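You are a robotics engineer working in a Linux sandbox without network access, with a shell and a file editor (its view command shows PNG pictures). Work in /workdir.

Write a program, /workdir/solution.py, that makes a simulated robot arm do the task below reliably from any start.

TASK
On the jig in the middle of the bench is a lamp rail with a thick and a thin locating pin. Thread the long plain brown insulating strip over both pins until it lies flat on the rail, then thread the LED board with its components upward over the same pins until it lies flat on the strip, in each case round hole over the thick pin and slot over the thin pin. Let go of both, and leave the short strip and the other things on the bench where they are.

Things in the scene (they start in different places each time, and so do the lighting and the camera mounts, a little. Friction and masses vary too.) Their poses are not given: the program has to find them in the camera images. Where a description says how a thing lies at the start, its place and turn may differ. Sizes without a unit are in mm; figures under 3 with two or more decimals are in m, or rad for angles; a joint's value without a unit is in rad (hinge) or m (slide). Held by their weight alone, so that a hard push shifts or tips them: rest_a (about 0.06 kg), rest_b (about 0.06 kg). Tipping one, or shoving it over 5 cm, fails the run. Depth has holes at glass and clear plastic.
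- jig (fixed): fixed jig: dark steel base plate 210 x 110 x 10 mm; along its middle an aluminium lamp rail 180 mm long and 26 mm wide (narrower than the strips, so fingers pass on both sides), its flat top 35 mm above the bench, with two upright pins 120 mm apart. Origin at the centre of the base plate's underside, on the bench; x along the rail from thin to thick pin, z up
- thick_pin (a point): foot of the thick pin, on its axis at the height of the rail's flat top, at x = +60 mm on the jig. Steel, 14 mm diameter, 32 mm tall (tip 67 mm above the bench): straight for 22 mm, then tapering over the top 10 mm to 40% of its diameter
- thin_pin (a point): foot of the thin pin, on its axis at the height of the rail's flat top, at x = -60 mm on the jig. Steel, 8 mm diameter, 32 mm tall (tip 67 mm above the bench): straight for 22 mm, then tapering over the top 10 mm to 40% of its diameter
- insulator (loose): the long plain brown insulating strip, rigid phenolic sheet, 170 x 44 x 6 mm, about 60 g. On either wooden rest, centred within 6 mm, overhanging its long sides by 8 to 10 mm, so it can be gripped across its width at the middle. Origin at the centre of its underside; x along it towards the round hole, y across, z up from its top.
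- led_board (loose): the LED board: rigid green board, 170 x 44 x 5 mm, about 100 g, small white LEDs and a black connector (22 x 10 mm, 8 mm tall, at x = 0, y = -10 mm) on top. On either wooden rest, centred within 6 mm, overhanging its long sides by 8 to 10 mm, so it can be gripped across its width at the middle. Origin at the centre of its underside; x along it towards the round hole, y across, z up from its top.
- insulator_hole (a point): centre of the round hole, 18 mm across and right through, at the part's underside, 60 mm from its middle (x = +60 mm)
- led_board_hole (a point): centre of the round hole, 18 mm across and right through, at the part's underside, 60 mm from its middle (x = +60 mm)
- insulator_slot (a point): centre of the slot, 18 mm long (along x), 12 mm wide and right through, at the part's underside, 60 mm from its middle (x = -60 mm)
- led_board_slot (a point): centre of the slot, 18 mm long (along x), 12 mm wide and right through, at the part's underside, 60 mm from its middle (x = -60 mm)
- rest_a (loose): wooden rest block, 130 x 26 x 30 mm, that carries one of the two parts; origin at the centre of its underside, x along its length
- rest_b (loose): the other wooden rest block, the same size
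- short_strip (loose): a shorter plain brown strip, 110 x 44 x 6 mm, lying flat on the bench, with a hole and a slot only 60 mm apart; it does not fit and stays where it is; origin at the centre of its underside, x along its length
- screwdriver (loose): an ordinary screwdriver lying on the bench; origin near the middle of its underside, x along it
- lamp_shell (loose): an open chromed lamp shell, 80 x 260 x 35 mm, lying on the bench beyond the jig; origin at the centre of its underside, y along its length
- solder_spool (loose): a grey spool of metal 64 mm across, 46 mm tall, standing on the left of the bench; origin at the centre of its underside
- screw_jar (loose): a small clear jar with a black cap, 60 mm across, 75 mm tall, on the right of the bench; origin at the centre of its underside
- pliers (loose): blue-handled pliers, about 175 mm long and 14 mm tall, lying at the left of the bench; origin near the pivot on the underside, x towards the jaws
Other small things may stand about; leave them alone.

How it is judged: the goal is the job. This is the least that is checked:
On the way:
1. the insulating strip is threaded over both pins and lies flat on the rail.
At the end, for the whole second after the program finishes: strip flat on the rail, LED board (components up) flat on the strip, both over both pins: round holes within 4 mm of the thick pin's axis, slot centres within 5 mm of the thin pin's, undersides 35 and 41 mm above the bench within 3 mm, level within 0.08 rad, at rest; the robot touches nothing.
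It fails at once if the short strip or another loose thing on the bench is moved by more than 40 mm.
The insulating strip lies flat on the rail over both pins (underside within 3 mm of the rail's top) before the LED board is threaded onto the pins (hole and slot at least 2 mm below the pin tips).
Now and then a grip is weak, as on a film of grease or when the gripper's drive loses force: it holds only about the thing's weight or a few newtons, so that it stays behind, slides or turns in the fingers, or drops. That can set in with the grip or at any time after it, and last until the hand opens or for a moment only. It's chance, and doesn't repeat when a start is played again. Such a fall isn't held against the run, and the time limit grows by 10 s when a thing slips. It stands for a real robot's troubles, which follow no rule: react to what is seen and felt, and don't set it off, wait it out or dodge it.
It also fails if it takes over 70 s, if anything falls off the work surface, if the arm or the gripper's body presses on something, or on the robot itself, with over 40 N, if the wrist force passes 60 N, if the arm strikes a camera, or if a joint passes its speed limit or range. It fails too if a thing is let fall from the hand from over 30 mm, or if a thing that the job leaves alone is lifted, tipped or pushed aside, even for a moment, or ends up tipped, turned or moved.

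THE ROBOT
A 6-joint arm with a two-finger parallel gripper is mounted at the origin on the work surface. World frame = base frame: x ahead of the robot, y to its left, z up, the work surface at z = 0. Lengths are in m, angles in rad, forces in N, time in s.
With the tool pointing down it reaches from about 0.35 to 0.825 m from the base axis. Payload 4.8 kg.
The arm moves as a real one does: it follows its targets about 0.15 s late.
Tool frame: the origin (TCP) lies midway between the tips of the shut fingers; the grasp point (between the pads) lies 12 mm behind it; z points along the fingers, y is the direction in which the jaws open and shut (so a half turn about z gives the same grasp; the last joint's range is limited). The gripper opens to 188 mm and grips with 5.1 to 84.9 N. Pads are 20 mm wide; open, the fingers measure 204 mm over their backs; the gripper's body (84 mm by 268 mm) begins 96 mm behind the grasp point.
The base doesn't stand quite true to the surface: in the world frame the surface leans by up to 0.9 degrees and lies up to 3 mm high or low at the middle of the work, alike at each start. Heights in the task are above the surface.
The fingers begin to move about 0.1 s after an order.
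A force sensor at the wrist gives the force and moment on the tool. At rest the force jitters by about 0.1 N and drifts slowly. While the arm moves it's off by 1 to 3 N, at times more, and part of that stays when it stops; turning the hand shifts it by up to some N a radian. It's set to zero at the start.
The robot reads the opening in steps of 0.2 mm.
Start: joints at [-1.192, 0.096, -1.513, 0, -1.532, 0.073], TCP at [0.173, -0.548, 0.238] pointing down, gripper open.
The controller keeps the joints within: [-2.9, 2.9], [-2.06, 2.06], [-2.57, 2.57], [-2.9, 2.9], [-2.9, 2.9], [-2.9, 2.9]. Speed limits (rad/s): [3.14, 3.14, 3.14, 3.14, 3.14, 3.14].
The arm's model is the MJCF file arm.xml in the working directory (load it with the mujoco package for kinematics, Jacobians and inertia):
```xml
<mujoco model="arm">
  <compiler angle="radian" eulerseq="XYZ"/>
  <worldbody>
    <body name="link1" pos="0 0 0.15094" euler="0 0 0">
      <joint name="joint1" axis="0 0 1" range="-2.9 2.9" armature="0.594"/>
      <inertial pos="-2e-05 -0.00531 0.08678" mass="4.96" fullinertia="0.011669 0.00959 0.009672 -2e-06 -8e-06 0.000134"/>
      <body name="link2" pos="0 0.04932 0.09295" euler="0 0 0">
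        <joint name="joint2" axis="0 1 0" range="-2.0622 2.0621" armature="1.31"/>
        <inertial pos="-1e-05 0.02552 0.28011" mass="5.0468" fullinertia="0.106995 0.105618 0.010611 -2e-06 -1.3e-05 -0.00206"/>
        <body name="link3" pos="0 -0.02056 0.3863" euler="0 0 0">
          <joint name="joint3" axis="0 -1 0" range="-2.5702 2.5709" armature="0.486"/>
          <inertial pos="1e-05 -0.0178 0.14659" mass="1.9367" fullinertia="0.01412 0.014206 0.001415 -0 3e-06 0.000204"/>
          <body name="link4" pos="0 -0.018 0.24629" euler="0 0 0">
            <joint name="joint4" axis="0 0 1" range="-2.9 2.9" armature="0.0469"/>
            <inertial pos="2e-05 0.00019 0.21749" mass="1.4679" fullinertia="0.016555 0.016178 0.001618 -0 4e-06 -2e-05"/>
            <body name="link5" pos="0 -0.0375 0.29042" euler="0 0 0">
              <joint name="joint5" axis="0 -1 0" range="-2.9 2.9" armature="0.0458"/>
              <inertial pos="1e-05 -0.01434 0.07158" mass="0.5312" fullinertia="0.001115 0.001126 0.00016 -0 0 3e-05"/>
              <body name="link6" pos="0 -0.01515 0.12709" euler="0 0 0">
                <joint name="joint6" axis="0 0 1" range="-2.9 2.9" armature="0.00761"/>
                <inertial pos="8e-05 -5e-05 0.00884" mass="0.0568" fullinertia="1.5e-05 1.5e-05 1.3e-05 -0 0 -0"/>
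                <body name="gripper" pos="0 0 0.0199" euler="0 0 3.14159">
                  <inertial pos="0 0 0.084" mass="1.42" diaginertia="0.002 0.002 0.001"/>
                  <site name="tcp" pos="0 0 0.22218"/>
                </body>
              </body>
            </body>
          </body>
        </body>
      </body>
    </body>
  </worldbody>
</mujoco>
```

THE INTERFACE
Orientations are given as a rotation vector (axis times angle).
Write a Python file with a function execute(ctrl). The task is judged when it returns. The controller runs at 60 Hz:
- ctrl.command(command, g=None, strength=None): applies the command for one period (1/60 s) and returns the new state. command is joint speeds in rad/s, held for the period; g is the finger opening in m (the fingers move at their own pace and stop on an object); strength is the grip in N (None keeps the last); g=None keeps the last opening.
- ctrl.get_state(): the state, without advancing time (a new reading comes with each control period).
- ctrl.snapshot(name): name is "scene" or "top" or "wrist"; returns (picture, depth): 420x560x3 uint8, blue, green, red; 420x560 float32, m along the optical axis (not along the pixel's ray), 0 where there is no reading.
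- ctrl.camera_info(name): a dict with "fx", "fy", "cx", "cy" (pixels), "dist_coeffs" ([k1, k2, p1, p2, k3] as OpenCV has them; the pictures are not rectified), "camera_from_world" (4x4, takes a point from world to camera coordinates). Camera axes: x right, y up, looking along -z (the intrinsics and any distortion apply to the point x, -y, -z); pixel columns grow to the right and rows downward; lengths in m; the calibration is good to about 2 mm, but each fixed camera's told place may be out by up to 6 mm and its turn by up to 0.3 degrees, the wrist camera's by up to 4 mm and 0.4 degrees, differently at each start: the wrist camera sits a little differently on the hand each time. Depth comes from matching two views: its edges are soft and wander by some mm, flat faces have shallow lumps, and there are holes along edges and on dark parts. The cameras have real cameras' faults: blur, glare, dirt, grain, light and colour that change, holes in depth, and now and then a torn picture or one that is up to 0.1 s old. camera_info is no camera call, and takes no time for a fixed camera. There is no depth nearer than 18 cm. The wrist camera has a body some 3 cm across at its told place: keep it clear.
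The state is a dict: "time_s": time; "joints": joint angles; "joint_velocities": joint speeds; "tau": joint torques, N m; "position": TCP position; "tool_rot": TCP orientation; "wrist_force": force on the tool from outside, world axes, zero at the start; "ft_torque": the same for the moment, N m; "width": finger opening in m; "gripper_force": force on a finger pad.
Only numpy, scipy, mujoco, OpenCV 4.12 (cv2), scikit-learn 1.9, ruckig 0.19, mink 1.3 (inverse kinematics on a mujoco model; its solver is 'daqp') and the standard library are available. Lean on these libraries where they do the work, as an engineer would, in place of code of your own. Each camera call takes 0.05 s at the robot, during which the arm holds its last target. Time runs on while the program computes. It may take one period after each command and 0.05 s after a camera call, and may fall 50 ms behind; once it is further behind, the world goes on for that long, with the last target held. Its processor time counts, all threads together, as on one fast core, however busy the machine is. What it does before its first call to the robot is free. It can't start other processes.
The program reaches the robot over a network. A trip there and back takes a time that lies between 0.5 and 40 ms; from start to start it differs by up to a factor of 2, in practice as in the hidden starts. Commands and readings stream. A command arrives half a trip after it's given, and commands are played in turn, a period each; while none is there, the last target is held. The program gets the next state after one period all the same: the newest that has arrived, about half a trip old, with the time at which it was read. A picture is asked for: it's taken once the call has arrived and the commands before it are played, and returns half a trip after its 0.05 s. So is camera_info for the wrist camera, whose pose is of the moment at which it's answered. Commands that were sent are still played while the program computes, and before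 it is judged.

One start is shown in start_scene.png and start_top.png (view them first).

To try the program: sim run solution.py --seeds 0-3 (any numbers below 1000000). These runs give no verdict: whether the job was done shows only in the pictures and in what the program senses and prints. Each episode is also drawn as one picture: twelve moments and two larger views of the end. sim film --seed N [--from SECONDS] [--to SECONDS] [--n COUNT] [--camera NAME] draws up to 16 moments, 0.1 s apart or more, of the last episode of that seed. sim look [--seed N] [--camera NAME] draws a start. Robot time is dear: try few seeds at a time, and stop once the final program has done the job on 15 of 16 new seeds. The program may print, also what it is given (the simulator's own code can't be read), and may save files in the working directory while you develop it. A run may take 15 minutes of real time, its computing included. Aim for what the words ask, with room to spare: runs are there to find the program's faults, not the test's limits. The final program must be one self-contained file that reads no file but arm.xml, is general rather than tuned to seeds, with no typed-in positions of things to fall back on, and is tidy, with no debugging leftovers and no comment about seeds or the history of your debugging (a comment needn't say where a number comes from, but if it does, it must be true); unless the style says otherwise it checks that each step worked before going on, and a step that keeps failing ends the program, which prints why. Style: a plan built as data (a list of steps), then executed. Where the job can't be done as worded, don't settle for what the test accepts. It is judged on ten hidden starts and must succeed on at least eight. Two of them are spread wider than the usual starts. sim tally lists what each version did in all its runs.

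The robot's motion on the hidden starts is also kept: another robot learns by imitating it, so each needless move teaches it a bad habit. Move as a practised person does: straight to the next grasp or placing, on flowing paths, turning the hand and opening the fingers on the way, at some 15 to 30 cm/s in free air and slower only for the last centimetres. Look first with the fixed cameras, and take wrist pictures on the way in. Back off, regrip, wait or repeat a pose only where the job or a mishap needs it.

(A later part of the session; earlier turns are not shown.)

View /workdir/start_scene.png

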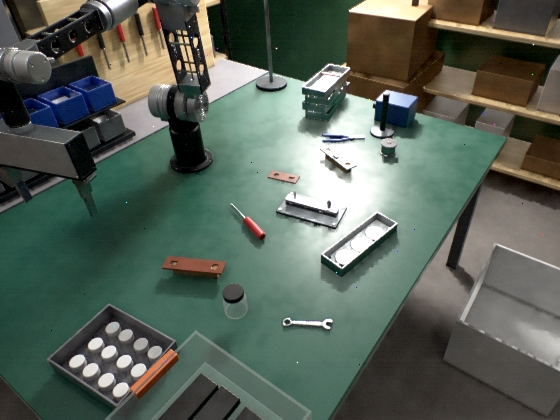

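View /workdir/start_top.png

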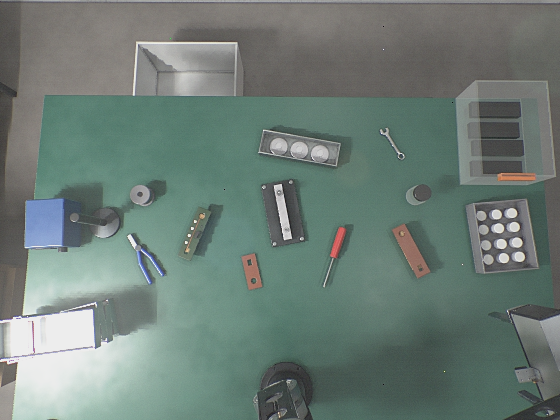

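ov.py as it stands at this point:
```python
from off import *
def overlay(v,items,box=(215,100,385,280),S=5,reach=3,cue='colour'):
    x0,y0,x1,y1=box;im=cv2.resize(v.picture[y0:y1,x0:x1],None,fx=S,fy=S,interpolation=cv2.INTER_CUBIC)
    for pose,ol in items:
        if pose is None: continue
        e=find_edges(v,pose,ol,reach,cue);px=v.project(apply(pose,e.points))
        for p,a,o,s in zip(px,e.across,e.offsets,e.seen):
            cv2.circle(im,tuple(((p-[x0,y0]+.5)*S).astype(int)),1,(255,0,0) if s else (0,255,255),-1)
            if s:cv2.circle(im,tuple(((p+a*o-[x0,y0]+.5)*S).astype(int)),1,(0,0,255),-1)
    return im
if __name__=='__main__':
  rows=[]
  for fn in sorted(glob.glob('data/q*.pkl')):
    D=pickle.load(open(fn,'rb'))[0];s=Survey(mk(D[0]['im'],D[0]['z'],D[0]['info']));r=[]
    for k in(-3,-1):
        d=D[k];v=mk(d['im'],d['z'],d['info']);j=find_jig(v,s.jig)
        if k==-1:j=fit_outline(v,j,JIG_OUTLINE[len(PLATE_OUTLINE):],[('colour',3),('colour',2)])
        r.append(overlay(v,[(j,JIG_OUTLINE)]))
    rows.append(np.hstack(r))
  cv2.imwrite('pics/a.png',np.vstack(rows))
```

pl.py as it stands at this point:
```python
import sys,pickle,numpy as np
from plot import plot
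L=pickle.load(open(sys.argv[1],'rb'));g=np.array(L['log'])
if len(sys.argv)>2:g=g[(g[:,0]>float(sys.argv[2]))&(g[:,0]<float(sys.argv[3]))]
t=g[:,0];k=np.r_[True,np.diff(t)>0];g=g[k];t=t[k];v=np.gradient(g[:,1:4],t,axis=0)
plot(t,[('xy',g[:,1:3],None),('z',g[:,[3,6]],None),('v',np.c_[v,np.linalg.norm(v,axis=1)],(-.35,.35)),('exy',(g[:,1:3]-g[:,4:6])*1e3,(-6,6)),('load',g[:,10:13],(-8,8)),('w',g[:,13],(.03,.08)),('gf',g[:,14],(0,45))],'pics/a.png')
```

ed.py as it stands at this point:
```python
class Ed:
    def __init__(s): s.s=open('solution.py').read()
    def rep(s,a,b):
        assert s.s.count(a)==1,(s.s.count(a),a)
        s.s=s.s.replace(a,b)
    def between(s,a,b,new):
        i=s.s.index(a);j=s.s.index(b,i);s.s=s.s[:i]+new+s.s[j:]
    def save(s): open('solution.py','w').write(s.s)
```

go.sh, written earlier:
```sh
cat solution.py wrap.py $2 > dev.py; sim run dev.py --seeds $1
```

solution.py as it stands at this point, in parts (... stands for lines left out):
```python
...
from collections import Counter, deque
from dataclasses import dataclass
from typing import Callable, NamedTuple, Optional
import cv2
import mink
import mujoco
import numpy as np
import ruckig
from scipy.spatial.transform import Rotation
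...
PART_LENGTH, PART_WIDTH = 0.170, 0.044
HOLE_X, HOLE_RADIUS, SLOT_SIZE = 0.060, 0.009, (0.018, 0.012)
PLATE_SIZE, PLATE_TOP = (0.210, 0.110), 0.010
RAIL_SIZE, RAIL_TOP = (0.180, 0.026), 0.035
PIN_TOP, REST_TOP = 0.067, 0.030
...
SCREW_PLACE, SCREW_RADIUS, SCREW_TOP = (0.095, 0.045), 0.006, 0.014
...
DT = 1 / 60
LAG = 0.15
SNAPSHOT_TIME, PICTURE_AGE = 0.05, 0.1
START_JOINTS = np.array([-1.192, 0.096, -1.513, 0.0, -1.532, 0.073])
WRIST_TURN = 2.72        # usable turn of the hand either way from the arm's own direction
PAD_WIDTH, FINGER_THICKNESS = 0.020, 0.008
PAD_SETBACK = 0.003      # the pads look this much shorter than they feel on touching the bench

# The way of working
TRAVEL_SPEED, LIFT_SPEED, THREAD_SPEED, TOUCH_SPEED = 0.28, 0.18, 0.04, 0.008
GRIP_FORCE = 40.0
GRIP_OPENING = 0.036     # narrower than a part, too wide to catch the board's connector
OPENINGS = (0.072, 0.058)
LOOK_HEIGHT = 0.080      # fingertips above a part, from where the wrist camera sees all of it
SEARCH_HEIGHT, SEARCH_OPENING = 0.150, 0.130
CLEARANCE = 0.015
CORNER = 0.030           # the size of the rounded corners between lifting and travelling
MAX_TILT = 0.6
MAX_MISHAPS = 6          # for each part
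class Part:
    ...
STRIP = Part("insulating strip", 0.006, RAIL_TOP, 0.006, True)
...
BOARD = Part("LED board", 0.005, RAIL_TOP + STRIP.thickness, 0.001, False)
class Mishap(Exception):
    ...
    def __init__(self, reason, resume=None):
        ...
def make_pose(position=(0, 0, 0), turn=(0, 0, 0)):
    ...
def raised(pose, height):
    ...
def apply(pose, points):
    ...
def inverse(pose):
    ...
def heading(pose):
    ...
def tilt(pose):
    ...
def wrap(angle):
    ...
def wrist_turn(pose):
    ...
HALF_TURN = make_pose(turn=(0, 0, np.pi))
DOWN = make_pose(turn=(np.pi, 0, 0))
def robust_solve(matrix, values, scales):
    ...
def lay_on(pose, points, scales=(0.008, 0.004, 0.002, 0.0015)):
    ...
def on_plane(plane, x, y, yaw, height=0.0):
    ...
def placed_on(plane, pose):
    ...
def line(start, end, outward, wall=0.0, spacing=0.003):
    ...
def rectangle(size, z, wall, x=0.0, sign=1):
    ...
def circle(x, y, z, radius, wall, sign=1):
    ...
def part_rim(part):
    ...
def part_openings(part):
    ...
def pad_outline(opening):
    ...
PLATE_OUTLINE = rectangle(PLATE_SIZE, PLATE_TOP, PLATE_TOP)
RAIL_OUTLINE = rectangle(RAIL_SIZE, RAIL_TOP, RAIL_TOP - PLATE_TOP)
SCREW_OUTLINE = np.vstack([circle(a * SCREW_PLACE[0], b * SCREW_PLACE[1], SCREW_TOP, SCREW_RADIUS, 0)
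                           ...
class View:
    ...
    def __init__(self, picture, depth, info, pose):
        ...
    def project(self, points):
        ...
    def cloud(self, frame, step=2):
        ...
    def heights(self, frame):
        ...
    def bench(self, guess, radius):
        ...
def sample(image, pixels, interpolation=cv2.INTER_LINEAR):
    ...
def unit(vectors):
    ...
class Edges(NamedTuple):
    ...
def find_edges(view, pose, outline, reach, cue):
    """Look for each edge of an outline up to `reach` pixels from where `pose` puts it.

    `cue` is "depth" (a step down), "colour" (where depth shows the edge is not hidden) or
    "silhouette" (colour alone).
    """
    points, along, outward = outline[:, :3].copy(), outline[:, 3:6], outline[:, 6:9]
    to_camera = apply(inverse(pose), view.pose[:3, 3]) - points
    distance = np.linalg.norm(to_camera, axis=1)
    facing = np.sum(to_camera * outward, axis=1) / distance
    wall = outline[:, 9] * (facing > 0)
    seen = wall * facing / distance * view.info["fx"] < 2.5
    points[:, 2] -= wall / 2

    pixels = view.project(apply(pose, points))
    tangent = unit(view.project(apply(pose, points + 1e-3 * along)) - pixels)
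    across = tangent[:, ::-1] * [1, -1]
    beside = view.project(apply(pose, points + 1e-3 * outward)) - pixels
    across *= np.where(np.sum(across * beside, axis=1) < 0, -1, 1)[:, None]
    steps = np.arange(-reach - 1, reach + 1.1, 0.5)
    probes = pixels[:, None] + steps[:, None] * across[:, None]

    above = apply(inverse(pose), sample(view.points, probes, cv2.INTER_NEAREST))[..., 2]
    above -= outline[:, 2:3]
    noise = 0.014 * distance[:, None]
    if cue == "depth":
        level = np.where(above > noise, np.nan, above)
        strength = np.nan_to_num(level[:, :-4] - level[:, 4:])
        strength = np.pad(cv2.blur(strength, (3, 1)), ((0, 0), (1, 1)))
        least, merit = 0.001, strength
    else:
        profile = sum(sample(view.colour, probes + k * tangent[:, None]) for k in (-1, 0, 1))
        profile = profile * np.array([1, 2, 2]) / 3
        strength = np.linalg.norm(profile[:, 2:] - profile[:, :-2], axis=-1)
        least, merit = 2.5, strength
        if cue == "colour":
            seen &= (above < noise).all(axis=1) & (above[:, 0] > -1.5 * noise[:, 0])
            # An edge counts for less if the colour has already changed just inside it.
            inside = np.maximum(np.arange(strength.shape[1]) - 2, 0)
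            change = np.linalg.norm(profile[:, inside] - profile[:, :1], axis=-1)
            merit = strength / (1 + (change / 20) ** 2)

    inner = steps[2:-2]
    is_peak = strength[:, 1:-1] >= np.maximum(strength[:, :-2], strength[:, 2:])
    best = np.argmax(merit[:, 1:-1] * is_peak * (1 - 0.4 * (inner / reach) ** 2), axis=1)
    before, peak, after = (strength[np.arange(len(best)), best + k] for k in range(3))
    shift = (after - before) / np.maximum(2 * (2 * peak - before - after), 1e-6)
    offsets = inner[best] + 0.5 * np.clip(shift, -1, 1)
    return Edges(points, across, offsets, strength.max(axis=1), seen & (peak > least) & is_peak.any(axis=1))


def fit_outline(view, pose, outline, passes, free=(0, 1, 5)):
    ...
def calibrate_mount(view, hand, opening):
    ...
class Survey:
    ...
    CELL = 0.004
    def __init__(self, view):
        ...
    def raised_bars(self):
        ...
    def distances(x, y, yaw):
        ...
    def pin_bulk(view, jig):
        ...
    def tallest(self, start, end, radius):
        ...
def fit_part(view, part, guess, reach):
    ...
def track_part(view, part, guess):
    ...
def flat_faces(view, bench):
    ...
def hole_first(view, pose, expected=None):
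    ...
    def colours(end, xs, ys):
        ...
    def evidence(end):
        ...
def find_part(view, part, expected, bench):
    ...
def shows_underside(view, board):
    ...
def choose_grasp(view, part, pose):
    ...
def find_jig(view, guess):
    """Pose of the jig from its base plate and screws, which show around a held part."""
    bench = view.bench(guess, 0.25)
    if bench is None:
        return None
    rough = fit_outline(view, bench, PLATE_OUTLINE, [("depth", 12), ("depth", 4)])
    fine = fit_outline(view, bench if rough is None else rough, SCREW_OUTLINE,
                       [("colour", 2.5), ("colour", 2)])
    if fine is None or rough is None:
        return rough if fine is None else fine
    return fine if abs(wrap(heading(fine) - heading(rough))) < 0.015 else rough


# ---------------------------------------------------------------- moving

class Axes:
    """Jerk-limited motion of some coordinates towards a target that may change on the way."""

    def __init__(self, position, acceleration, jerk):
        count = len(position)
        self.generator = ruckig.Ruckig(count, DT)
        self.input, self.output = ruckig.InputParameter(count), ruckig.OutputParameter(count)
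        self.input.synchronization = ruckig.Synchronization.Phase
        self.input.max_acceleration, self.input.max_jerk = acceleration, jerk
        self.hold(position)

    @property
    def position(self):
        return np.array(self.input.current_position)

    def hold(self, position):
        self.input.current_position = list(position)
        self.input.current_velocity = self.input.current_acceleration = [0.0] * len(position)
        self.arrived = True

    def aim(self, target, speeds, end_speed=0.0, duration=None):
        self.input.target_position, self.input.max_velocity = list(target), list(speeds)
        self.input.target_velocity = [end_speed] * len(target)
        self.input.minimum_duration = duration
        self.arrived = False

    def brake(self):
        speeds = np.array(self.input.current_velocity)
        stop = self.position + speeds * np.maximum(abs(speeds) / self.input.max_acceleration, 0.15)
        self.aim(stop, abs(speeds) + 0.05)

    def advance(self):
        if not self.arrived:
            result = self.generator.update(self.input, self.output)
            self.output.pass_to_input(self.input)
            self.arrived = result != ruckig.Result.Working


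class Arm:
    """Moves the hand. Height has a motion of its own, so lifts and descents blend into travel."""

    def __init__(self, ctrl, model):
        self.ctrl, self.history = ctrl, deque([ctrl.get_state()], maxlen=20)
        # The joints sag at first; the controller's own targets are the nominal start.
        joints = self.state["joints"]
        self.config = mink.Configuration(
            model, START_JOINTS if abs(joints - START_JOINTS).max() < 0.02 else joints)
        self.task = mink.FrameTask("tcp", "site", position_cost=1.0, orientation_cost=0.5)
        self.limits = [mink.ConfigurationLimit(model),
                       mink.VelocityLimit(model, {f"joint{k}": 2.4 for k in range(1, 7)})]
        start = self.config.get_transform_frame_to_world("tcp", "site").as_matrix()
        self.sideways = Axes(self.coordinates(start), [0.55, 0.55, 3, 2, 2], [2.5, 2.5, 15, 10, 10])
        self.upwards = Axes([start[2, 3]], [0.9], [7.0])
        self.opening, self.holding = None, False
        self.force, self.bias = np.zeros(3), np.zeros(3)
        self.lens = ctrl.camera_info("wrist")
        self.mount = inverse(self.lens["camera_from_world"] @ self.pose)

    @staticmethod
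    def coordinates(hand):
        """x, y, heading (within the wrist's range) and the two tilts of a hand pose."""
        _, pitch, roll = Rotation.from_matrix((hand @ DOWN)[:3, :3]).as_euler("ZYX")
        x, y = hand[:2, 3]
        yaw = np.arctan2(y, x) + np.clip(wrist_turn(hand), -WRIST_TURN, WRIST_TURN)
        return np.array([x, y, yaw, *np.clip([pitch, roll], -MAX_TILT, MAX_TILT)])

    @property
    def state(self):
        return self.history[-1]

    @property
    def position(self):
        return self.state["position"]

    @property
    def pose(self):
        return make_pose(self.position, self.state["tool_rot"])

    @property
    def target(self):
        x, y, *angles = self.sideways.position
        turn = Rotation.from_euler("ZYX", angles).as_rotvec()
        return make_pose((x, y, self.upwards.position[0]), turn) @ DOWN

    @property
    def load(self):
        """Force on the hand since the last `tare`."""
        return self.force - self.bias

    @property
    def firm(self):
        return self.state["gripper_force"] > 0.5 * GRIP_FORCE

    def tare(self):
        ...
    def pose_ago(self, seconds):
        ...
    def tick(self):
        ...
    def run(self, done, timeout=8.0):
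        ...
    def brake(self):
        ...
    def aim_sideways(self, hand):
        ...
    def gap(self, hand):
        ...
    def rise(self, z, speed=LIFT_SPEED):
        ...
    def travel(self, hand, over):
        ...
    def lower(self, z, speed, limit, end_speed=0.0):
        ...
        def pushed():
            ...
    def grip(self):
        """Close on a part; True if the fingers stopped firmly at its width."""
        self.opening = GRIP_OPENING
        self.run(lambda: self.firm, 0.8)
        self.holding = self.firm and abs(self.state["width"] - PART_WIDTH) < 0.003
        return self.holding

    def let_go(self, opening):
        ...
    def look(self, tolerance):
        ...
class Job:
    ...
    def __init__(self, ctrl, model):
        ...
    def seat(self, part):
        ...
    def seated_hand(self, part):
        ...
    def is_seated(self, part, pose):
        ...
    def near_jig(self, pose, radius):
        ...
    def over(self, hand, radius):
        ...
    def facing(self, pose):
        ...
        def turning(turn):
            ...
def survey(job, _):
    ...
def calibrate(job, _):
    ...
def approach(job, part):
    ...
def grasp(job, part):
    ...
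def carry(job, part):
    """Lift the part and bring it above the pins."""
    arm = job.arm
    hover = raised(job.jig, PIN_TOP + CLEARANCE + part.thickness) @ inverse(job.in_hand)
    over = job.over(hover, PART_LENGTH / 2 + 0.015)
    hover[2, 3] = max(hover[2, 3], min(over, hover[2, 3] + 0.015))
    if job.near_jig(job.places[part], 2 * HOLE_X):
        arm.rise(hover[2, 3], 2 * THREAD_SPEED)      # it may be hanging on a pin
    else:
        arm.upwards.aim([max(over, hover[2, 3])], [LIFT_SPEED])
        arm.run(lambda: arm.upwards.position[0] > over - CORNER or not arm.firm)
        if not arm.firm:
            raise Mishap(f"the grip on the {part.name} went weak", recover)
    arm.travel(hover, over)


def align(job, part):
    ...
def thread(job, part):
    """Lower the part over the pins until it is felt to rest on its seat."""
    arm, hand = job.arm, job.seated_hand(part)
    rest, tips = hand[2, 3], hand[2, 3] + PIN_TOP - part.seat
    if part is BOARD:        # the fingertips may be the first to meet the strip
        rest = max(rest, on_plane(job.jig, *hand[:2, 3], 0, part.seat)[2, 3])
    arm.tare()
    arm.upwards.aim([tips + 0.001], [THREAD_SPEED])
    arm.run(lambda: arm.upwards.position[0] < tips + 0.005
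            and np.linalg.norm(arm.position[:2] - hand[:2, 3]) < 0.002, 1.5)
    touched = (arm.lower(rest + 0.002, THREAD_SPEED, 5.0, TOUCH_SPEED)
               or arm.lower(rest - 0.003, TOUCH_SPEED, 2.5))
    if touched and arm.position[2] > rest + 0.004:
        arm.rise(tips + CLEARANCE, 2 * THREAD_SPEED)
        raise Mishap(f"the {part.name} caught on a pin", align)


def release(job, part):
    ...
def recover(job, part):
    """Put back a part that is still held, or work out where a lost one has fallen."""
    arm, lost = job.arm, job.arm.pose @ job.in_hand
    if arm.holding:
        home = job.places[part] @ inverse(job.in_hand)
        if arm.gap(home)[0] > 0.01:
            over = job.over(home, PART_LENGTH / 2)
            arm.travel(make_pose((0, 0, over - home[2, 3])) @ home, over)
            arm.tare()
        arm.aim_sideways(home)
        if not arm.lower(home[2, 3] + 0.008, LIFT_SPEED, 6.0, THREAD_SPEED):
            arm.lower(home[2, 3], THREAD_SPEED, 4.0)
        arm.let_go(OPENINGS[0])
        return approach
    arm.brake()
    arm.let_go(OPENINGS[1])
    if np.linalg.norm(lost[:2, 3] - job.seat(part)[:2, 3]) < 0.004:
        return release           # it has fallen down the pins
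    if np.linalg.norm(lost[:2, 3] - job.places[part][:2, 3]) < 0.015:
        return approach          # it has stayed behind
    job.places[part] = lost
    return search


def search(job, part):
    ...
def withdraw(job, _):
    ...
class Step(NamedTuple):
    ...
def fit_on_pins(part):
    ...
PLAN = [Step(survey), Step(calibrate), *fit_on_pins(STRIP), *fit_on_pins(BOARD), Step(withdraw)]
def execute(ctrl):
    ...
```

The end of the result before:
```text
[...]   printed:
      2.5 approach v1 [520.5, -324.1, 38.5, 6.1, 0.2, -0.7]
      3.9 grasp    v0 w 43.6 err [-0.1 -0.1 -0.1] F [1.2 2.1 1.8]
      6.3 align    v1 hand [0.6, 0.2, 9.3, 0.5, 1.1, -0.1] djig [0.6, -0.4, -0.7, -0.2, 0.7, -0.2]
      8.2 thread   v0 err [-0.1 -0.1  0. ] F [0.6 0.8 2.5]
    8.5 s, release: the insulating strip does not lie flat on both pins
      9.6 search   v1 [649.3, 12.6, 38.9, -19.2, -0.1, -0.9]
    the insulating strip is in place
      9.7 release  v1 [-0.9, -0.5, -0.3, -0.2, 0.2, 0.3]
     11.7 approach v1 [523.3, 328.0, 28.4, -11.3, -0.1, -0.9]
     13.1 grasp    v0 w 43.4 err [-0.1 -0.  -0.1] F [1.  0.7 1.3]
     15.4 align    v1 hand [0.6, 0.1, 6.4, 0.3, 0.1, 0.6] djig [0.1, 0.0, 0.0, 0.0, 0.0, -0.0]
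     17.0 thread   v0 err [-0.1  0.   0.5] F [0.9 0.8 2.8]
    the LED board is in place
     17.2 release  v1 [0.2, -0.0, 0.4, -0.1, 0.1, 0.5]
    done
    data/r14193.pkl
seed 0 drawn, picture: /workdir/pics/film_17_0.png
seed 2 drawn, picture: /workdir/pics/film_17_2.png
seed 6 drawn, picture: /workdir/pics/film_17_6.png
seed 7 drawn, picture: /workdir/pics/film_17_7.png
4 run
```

```bash
cd /workdir; cat > o3.py <<'E'
from ov import *
import sys
ims=[]
for fn in sys.argv[2:]:
    L=pickle.load(open(fn,'rb'));seen=set()
    for d in L['views']:
        if d['step'][0]!=sys.argv[1] or d['step'] in seen:continue
        seen.add(d['step'])
        part=STRIP if 'strip' in d['step'][1] else BOARD
        v=View(d['im'],d['z'],d['info'],d['pose']);g=raised(d['jig'],part.seat+part.thickness) if sys.argv[1]=='release' else d['hand']@d['in_hand']
        p=track_part(v,part,g);print(fn,part.name,None if p is None else f(inverse(g)@p))
        a=overlay(v,[(g if p is None else p,np.vstack([part_rim(part),part_openings(part)]))],box=(265,125,355,280),S=4)
        H=v.heights(g)[125:280,265:355];h=cv2.resize(cv2.applyColorMap(np.clip((H+.02)/.03*255,0,255).astype(np.uint8),cv2.COLORMAP_TURBO),None,fx=4,fy=4,interpolation=0)
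        ims.append(np.vstack([a,h]))
cv2.imwrite('pics/b.png',np.hstack(ims))
E
python o3.py release data/r14189.pkl data/r14191.pkl data/r14193.pkl; python pl.py data/r14188.pkl
```

View /workdir/pics/b.png

View /workdir/pics/a.png

```text
data/r14189.pkl insulating strip [ 0.33 -0.81 -0.06 -0.26  0.01  0.32]
data/r14189.pkl LED board [ 3.77 -0.14  0.3  -0.1  -0.06  0.69]
data/r14191.pkl insulating strip None
data/r14191.pkl LED board None
data/r14193.pkl insulating strip None
data/r14193.pkl LED board [ 0.24 -0.01  0.44 -0.05  0.06  0.45]
```

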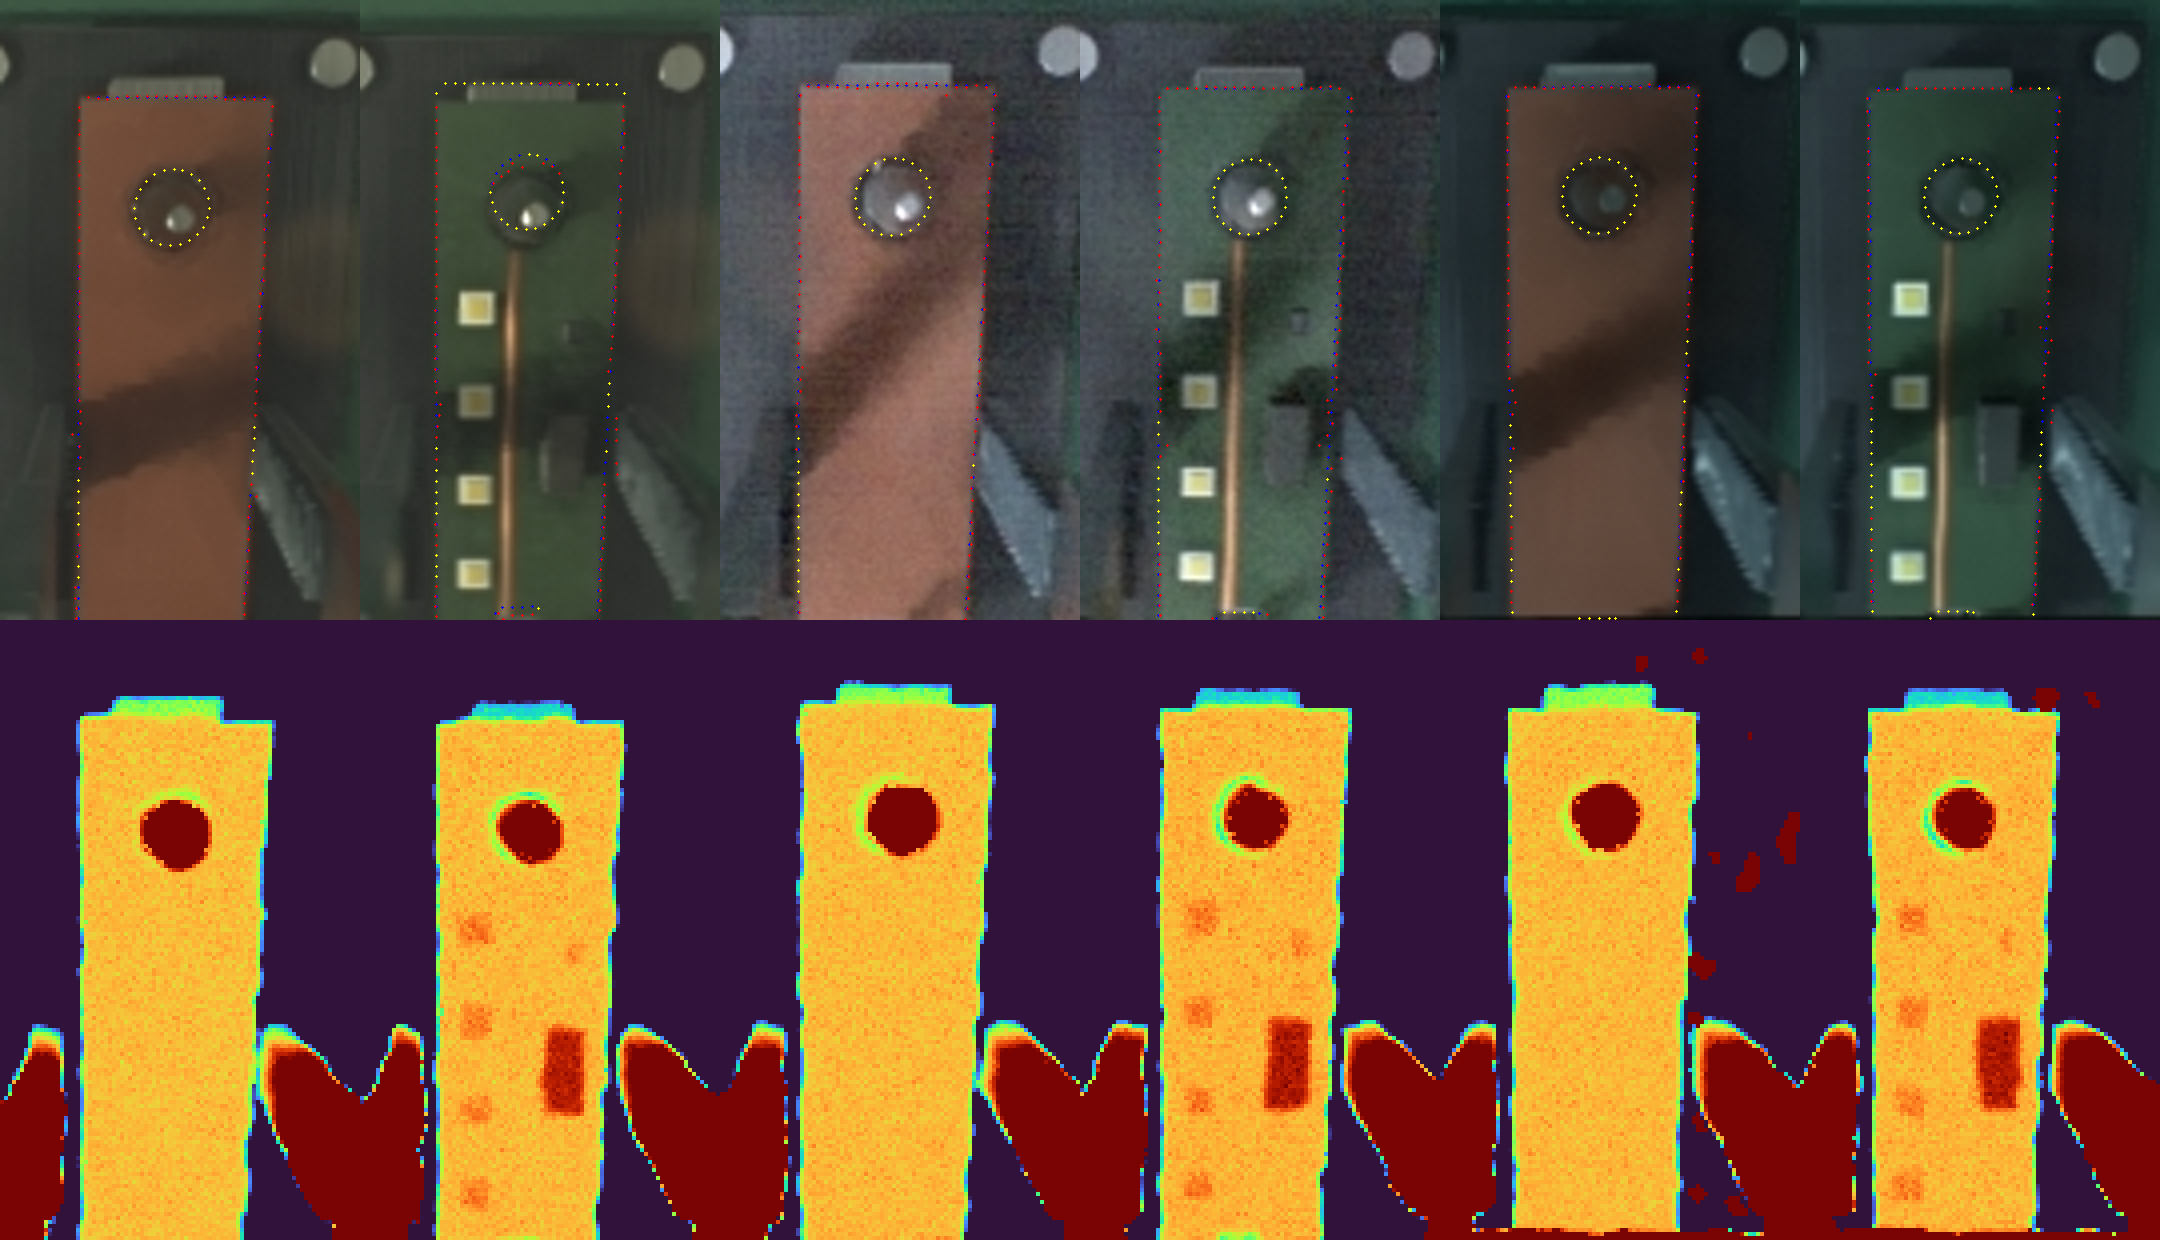

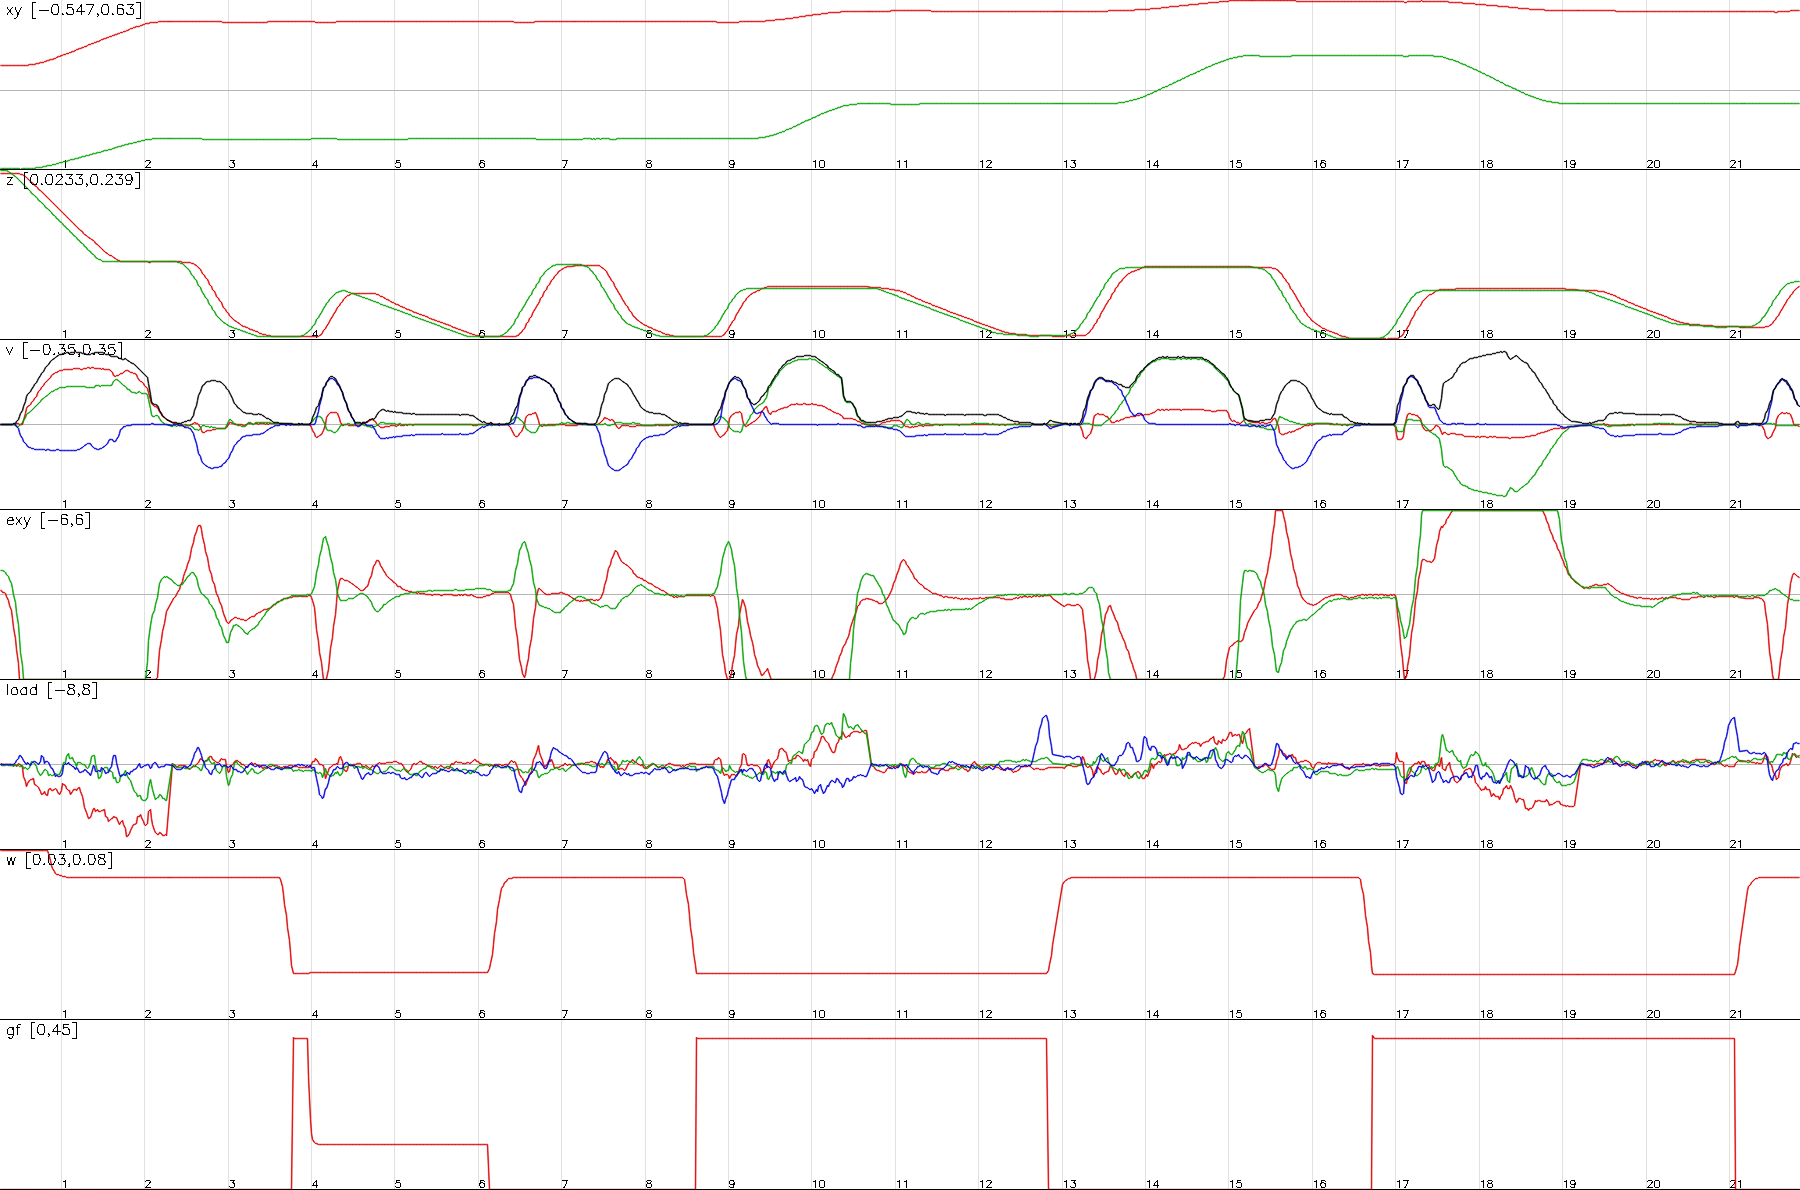

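```bash
cd /workdir; python - <<'E'
from ed import Ed
e=Ed()
e.rep('''        least, merit = 0.001, strength
''','''        # Any clear step will do, but it must be the first one down from the face itself.
        inside = np.nan_to_num(level[:, np.maximum(np.arange(strength.shape[1]) - 5, 0)], nan=1.0)
        least, merit = 0.001, np.tanh(strength / 0.003) / (1 + (inside / 0.003) ** 2)
''')
e.rep('''    @property
    def firm(self):
        return self.state["gripper_force"] > 0.5 * GRIP_FORCE
''','''    @property
    def firm(self):
        return self.state["gripper_force"] > LEAST_GRIP_FORCE
''')
e.rep("GRIP_FORCE = 40.0","GRIP_FORCE, LEAST_GRIP_FORCE = 40.0, 6.0")
e.rep("self.run(lambda: self.firm, 0.8)",'self.run(lambda: self.state["gripper_force"] > 0.7 * GRIP_FORCE, 0.6)')
e.rep('''    if arm.holding:
        home = job.places[part] @ inverse(job.in_hand)
''','''    arm.brake()
    if arm.holding:
        home = job.places[part] @ inverse(job.in_hand)
        arm.run(lambda: arm.upwards.arrived)
''')
e.rep("    arm.brake()\n    arm.let_go(OPENINGS[1])","    arm.let_go(OPENINGS[1])")
e.rep("0.28, 0.18, 0.04, 0.008","0.28, 0.18, 0.055, 0.008")
e.rep("arm.rise(hover[2, 3], 2 * THREAD_SPEED)      #","arm.rise(hover[2, 3], THREAD_SPEED)      #")
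e.rep("arm.rise(tips + CLEARANCE, 2 * THREAD_SPEED)","arm.rise(tips + CLEARANCE, THREAD_SPEED)")
e.save()
E
python o3.py release data/r141*.pkl;python o3.py align data/r141*.pkl
cat > drop.py <<'E'

import random as _r
_r.seed(_os.getpid())
_D={p:dict(at=_r.choice([.2,.12,.07,.04,.02,.01]),n=0) for p in (STRIP.name,BOARD.name)}
def HOOK(arm,cur):
    (step,name),job=cur
    if name is None: return
    d=_D[name]
    if d['n']==0 and step=='carry' and np.linalg.norm(arm.position[:2]-job.jig[:2,3])<d['at']+.02 and arm.position[2]>.06:
        d['n']=1;print('FORCED DROP',d['at'],round(arm.state['time_s'],1))
    if 0<d['n']<7: arm.opening=.05;d['n']+=1
    elif d['n']==7: arm.opening=GRIP_OPENING;d['n']=8
E
sh go.sh 8-11 drop.py
```

```text
data/r14188.pkl insulating strip [ 0.35 -0.16  0.13  0.22 -0.02  0.02]
data/r14188.pkl LED board [-0.07 -0.06  0.52 -0.07  0.04  0.53]
data/r14189.pkl insulating strip [ 0.33 -0.79 -0.06 -0.28  0.01  0.32]
data/r14189.pkl LED board [-0.01 -0.16  0.29 -0.09 -0.06  0.69]
data/r14191.pkl insulating strip [-0.15 -0.05  0.13 -0.03  0.09 -0.06]
data/r14191.pkl LED board [ 0.14 -0.47  0.57  0.12 -0.03  0.25]
data/r14193.pkl insulating strip [-0.24 -0.14  0.13 -0.04  0.11 -0.15]
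data/r14193.pkl LED board [ 0.17 -0.02  0.44 -0.04  0.06  0.45]
data/r14188.pkl insulating strip [ 0.28 -0.01  0.8   0.13 -0.03 -0.26]
data/r14188.pkl LED board [0.74 0.27 0.71 0.34 0.02 0.33]
data/r14189.pkl insulating strip [ 0.91  0.55  0.52  0.27 -0.06  0.18]
data/r14189.pkl LED board [0.02 0.59 0.27 0.11 0.03 0.22]
data/r14191.pkl insulating strip [ 0.51  0.41  0.33 -0.01 -0.05 -0.04]
data/r14191.pkl LED board [ 0.42  0.39  0.62  0.03 -0.07 -0.51]
data/r14193.pkl insulating strip [ 0.32  0.41 -2.36  0.54  1.06 -0.03]
data/r14193.pkl LED board [0.24 0.19 0.45 0.25 0.1  0.62]
seed 8: ran (20.07 s, 0.21 s of it while the program computed)
  peaks (forces smoothed over 0.04 s; joint_speed as a share of its limit): {'wrist_N': 3.01, 'joint_speed': 0.32}
  printed:
      4.5 approach v1 [567.4, 324.8, 30.6, -19.9, -0.2, -1.1]
      5.8 grasp    v0 w 43.6 err [ 0.1 -0.2 -0. ] F [0.9 0.9 2.4]
    FORCED DROP 0.12 7.5
    7.8 s, carry: the part slipped out of the fingers
      9.3 search   v1 [535.8, 47.7, 4.3, 19.3, 0.4, -0.6]
    10.2 s, approach: there is no room for the fingers beside the insulating strip
     11.0 search   v1 [535.1, 45.7, 4.7, 19.4, 0.2, -0.9]
    11.9 s, approach: there is no room for the fingers beside the insulating strip
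     12.8 search   v1 [535.2, 45.9, 4.7, 19.3, 0.2, -0.9]
    13.6 s, approach: there is no room for the fingers beside the insulating strip
     14.4 search   v1 [535.1, 45.9, 4.8, 19.3, 0.2, -0.9]
    15.3 s, approach: there is no room for the fingers beside the insulating strip
     16.2 search   v1 [535.0, 45.8, 4.8, 19.4, 0.2, -1.2]
    17.0 s, approach: there is no room for the fingers beside the insulating strip
     17.9 search   v1 [535.1, 45.8, 4.8, 19.3, 0.2, -0.7]
    18.7 s, approach: there is no room for the fingers beside the insulating strip
    giving up: there is no room for the fingers beside the insulating strip
    data/r19235.pkl
seed 9: ran (44.83 s, 0.16 s of it while the program computed)
  peaks (forces smoothed over 0.04 s; joint_speed as a share of its limit): {'wrist_N': 17.28, 'joint_speed': 0.26}
  printed:
      4.5 approach v1 [476.5, 362.4, 30.5, 21.0, -0.0, -1.2]
      5.9 grasp    v0 w 43.6 err [-0.1 -0.1 -0.1] F [0.8 1.4 1.9]
    FORCED DROP 0.01 8.0
    8.3 s, align: the part slipped out of the fingers
    8.7 s, release: the insulating strip does not lie flat on both pins
      9.6 search   v1 [577.9, 138.6, 4.2, 16.0, -0.1, -0.7]
     10.8 approach v1 [577.3, 138.7, 4.0, 15.8, -0.1, -1.2]
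     12.2 grasp    v0 w 41.9 err [-0.1 -0.   0. ] F [1.  0.9 1.7]
    12.2 s, carry: the part slipped out of the fingers
     13.4 approach v1 [580.0, 124.3, 4.3, 15.7, -0.1, -0.9]
     14.7 grasp    v0 w 43.1 err [-0.1 -0.1 -0.1] F [0.7 1.3 1.7]
     17.7 align    v1 hand [-0.3, 0.5, 4.6, 0.0, 0.0, 0.3] djig [2.1, -0.7, -0.2, -0.1, -0.2, -0.1]
     19.3 thread   v0 err [-0.1 -0.1 -0.3] F [0.5 0.8 2.9]
    the insulating strip is in place
     19.5 release  v1 [-0.4, -0.0, -0.3, 0.0, 0.3, 0.1]
     22.1 approach v1 [356.3, -361.5, 39.9, -37.2, -0.8, -0.3]
     23.5 grasp    v0 w 43.3 err [-0.1  0.  -0.1] F [1.1 1.3 1.7]
    FORCED DROP 0.2 25.1
    25.4 s, carry: the part slipped out of the fingers
     27.2 search   v1 [531.2, -135.0, 7.5, 14.5, -0.2, -0.8]
     28.1 approach v1 [530.0, -135.8, 7.2, 15.0, -0.2, -0.9]
    29.8 s, grasp: the fingers did not close firmly on the LED board
     30.8 approach v1 [524.9, -117.7, 6.8, 16.6, -0.2, -0.7]
    32.6 s, grasp: the fingers did not close firmly on the LED board
     33.6 approach v1 [521.6, -104.1, 6.7, 18.6, -0.1, -0.4]
    35.3 s, grasp: the fingers did not close firmly on the LED board
     36.3 approach v1 [520.9, -104.2, 6.7, 17.6, -0.1, -1.0]
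    38.1 s, grasp: the fingers did not close firmly on the LED board
     39.2 approach v1 [526.2, -115.4, 6.9, 18.7, -0.1, -0.6]
    40.9 s, grasp: the fingers did not close firmly on the LED board
     41.8 approach v1 [520.0, -104.3, 6.6, 17.4, -0.1, -0.9]
    43.5 s, grasp: the fingers did not close firmly on the LED board
    giving up: the fingers did not close firmly on the LED board
    data/r19237.pkl
seed 10: ran (25.55 s, 0.16 s of it while the program computed)
  peaks (forces smoothed over 0.04 s; joint_speed as a share of its limit): {'wrist_N': 3.78, 'joint_speed': 0.55}
  printed:
      3.1 approach v1 [630.7, -176.9, 36.0, 52.4, 0.7, -0.1]
      4.4 grasp    v0 w 43.6 err [-0.   0.  -0.1] F [0.7 1.4 1.7]
    FORCED DROP 0.12 5.4
    5.7 s, carry: the part slipped out of the fingers
      7.6 search   v1 [611.8, -82.0, 11.9, 9.6, -3.4, 4.5]
      8.4 approach v1 [612.0, -82.4, 11.9, 9.9, -3.5, 4.7]
      9.7 grasp    v0 w 43.6 err [-0.2  0.  -0.1] F [1.  0.7 1.7]
    10.2 s, carry: the part slipped out of the fingers
     11.3 approach v1 [608.5, -80.1, 11.9, 10.1, -3.5, 4.7]
     12.7 grasp    v0 w 43.6 err [-0.1 -0.1 -0.1] F [1.1 1.9 1.8]
     15.5 align    v1 hand [-0.3, 0.2, 5.5, -0.2, -0.0, 0.1] djig [-0.4, 0.9, -0.4, -0.2, -0.0, -0.1]
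     17.3 thread   v0 err [-0.1 -0.1 -0.2] F [0.3 0.7 2.6]
    the insulating strip is in place
     17.5 release  v1 [0.2, -0.0, -0.1, -0.1, 0.1, -0.0]
     19.3 approach v1 [592.7, 248.5, 29.1, -6.4, -0.1, -0.2]
     20.6 grasp    v0 w 43.4 err [-0.2 -0.1 -0.1] F [0.9 1.8 2. ]
    FORCED DROP 0.07 21.9
    22.2 s, carry: the part slipped out of the fingers
     23.2 search   v1 [619.5, 92.2, 7.5, -25.1, -0.4, 16.0]
    24.2 s, approach: the LED board lies upside down, and this program cannot turn it over
    giving up: the LED board lies upside down, and this program cannot turn it over
    data/r19239.pkl
seed 11: ran (30.17 s, 0.16 s of it while the program computed)
  peaks (forces smoothed over 0.04 s; joint_speed as a share of its limit): {'wrist_N': 3.79, 'joint_speed': 0.31}
  printed:
      4.1 approach v1 [434.2, 264.9, 28.3, -49.9, -0.6, -0.7]
      5.5 grasp    v0 w 43.6 err [ 0.3 -0.3  0. ] F [1.  1.1 1.6]
    FORCED DROP 0.12 7.2
    7.5 s, carry: the part slipped out of the fingers
      8.9 search   v1 [533.3, 16.9, 1.7, -32.3, -0.4, -0.8]
      9.9 approach v1 [533.4, 17.1, 2.1, -32.3, -0.4, -1.1]
     11.2 grasp    v0 w 43.3 err [-0.  -0.1  0. ] F [1.5 0.8 1.6]
     14.1 align    v1 hand [0.5, 0.1, 3.1, 0.2, 1.8, -0.3] djig [-0.1, -0.7, 0.2, -0.1, 0.1, -0.3]
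     15.5 thread   v0 err [ 0.1 -0.1 -0.1] F [1.1 0.9 2.7]
    the insulating strip is in place
     15.7 release  v1 [0.4, 0.1, -0.1, -0.1, 0.1, -0.2]
     17.8 approach v1 [490.2, -376.6, 36.8, -5.6, -0.2, -0.8]
     19.2 grasp    v0 w 43.6 err [-0.   0.1 -0.1] F [1.  0.8 2. ]
    FORCED DROP 0.2 20.2
    20.5 s, carry: the part slipped out of the fingers
     22.6 search   v1 [507.3, -242.6, 4.9, -18.8, -0.3, -0.8]
     23.5 approach v1 [507.6, -242.2, 4.9, -18.6, -0.3, -0.7]
     24.8 grasp    v0 w 43.4 err [-0.   0.2 -0.1] F [0.7 0.7 1.9]
     26.7 align    v1 hand [0.6, 0.1, 4.0, 0.2, -0.0, 0.1] djig [0.0, -0.0, 0.0, 0.0, 0.0, -0.0]
     28.0 thread   v0 err [-0.1  0.   0.3] F [0.4 0.9 2.8]
    the LED board is in place
     28.2 release  v1 [0.1, 0.0, 0.3, -0.1, 0.1, 0.6]
    done
    data/r19241.pkl
seed 8 drawn, picture: /workdir/pics/film_21_8.png
seed 9 drawn, picture: /workdir/pics/film_21_9.png
seed 10 drawn, picture: /workdir/pics/film_21_10.png
seed 11 drawn, picture: /workdir/pics/film_21_11.png
4 run
```

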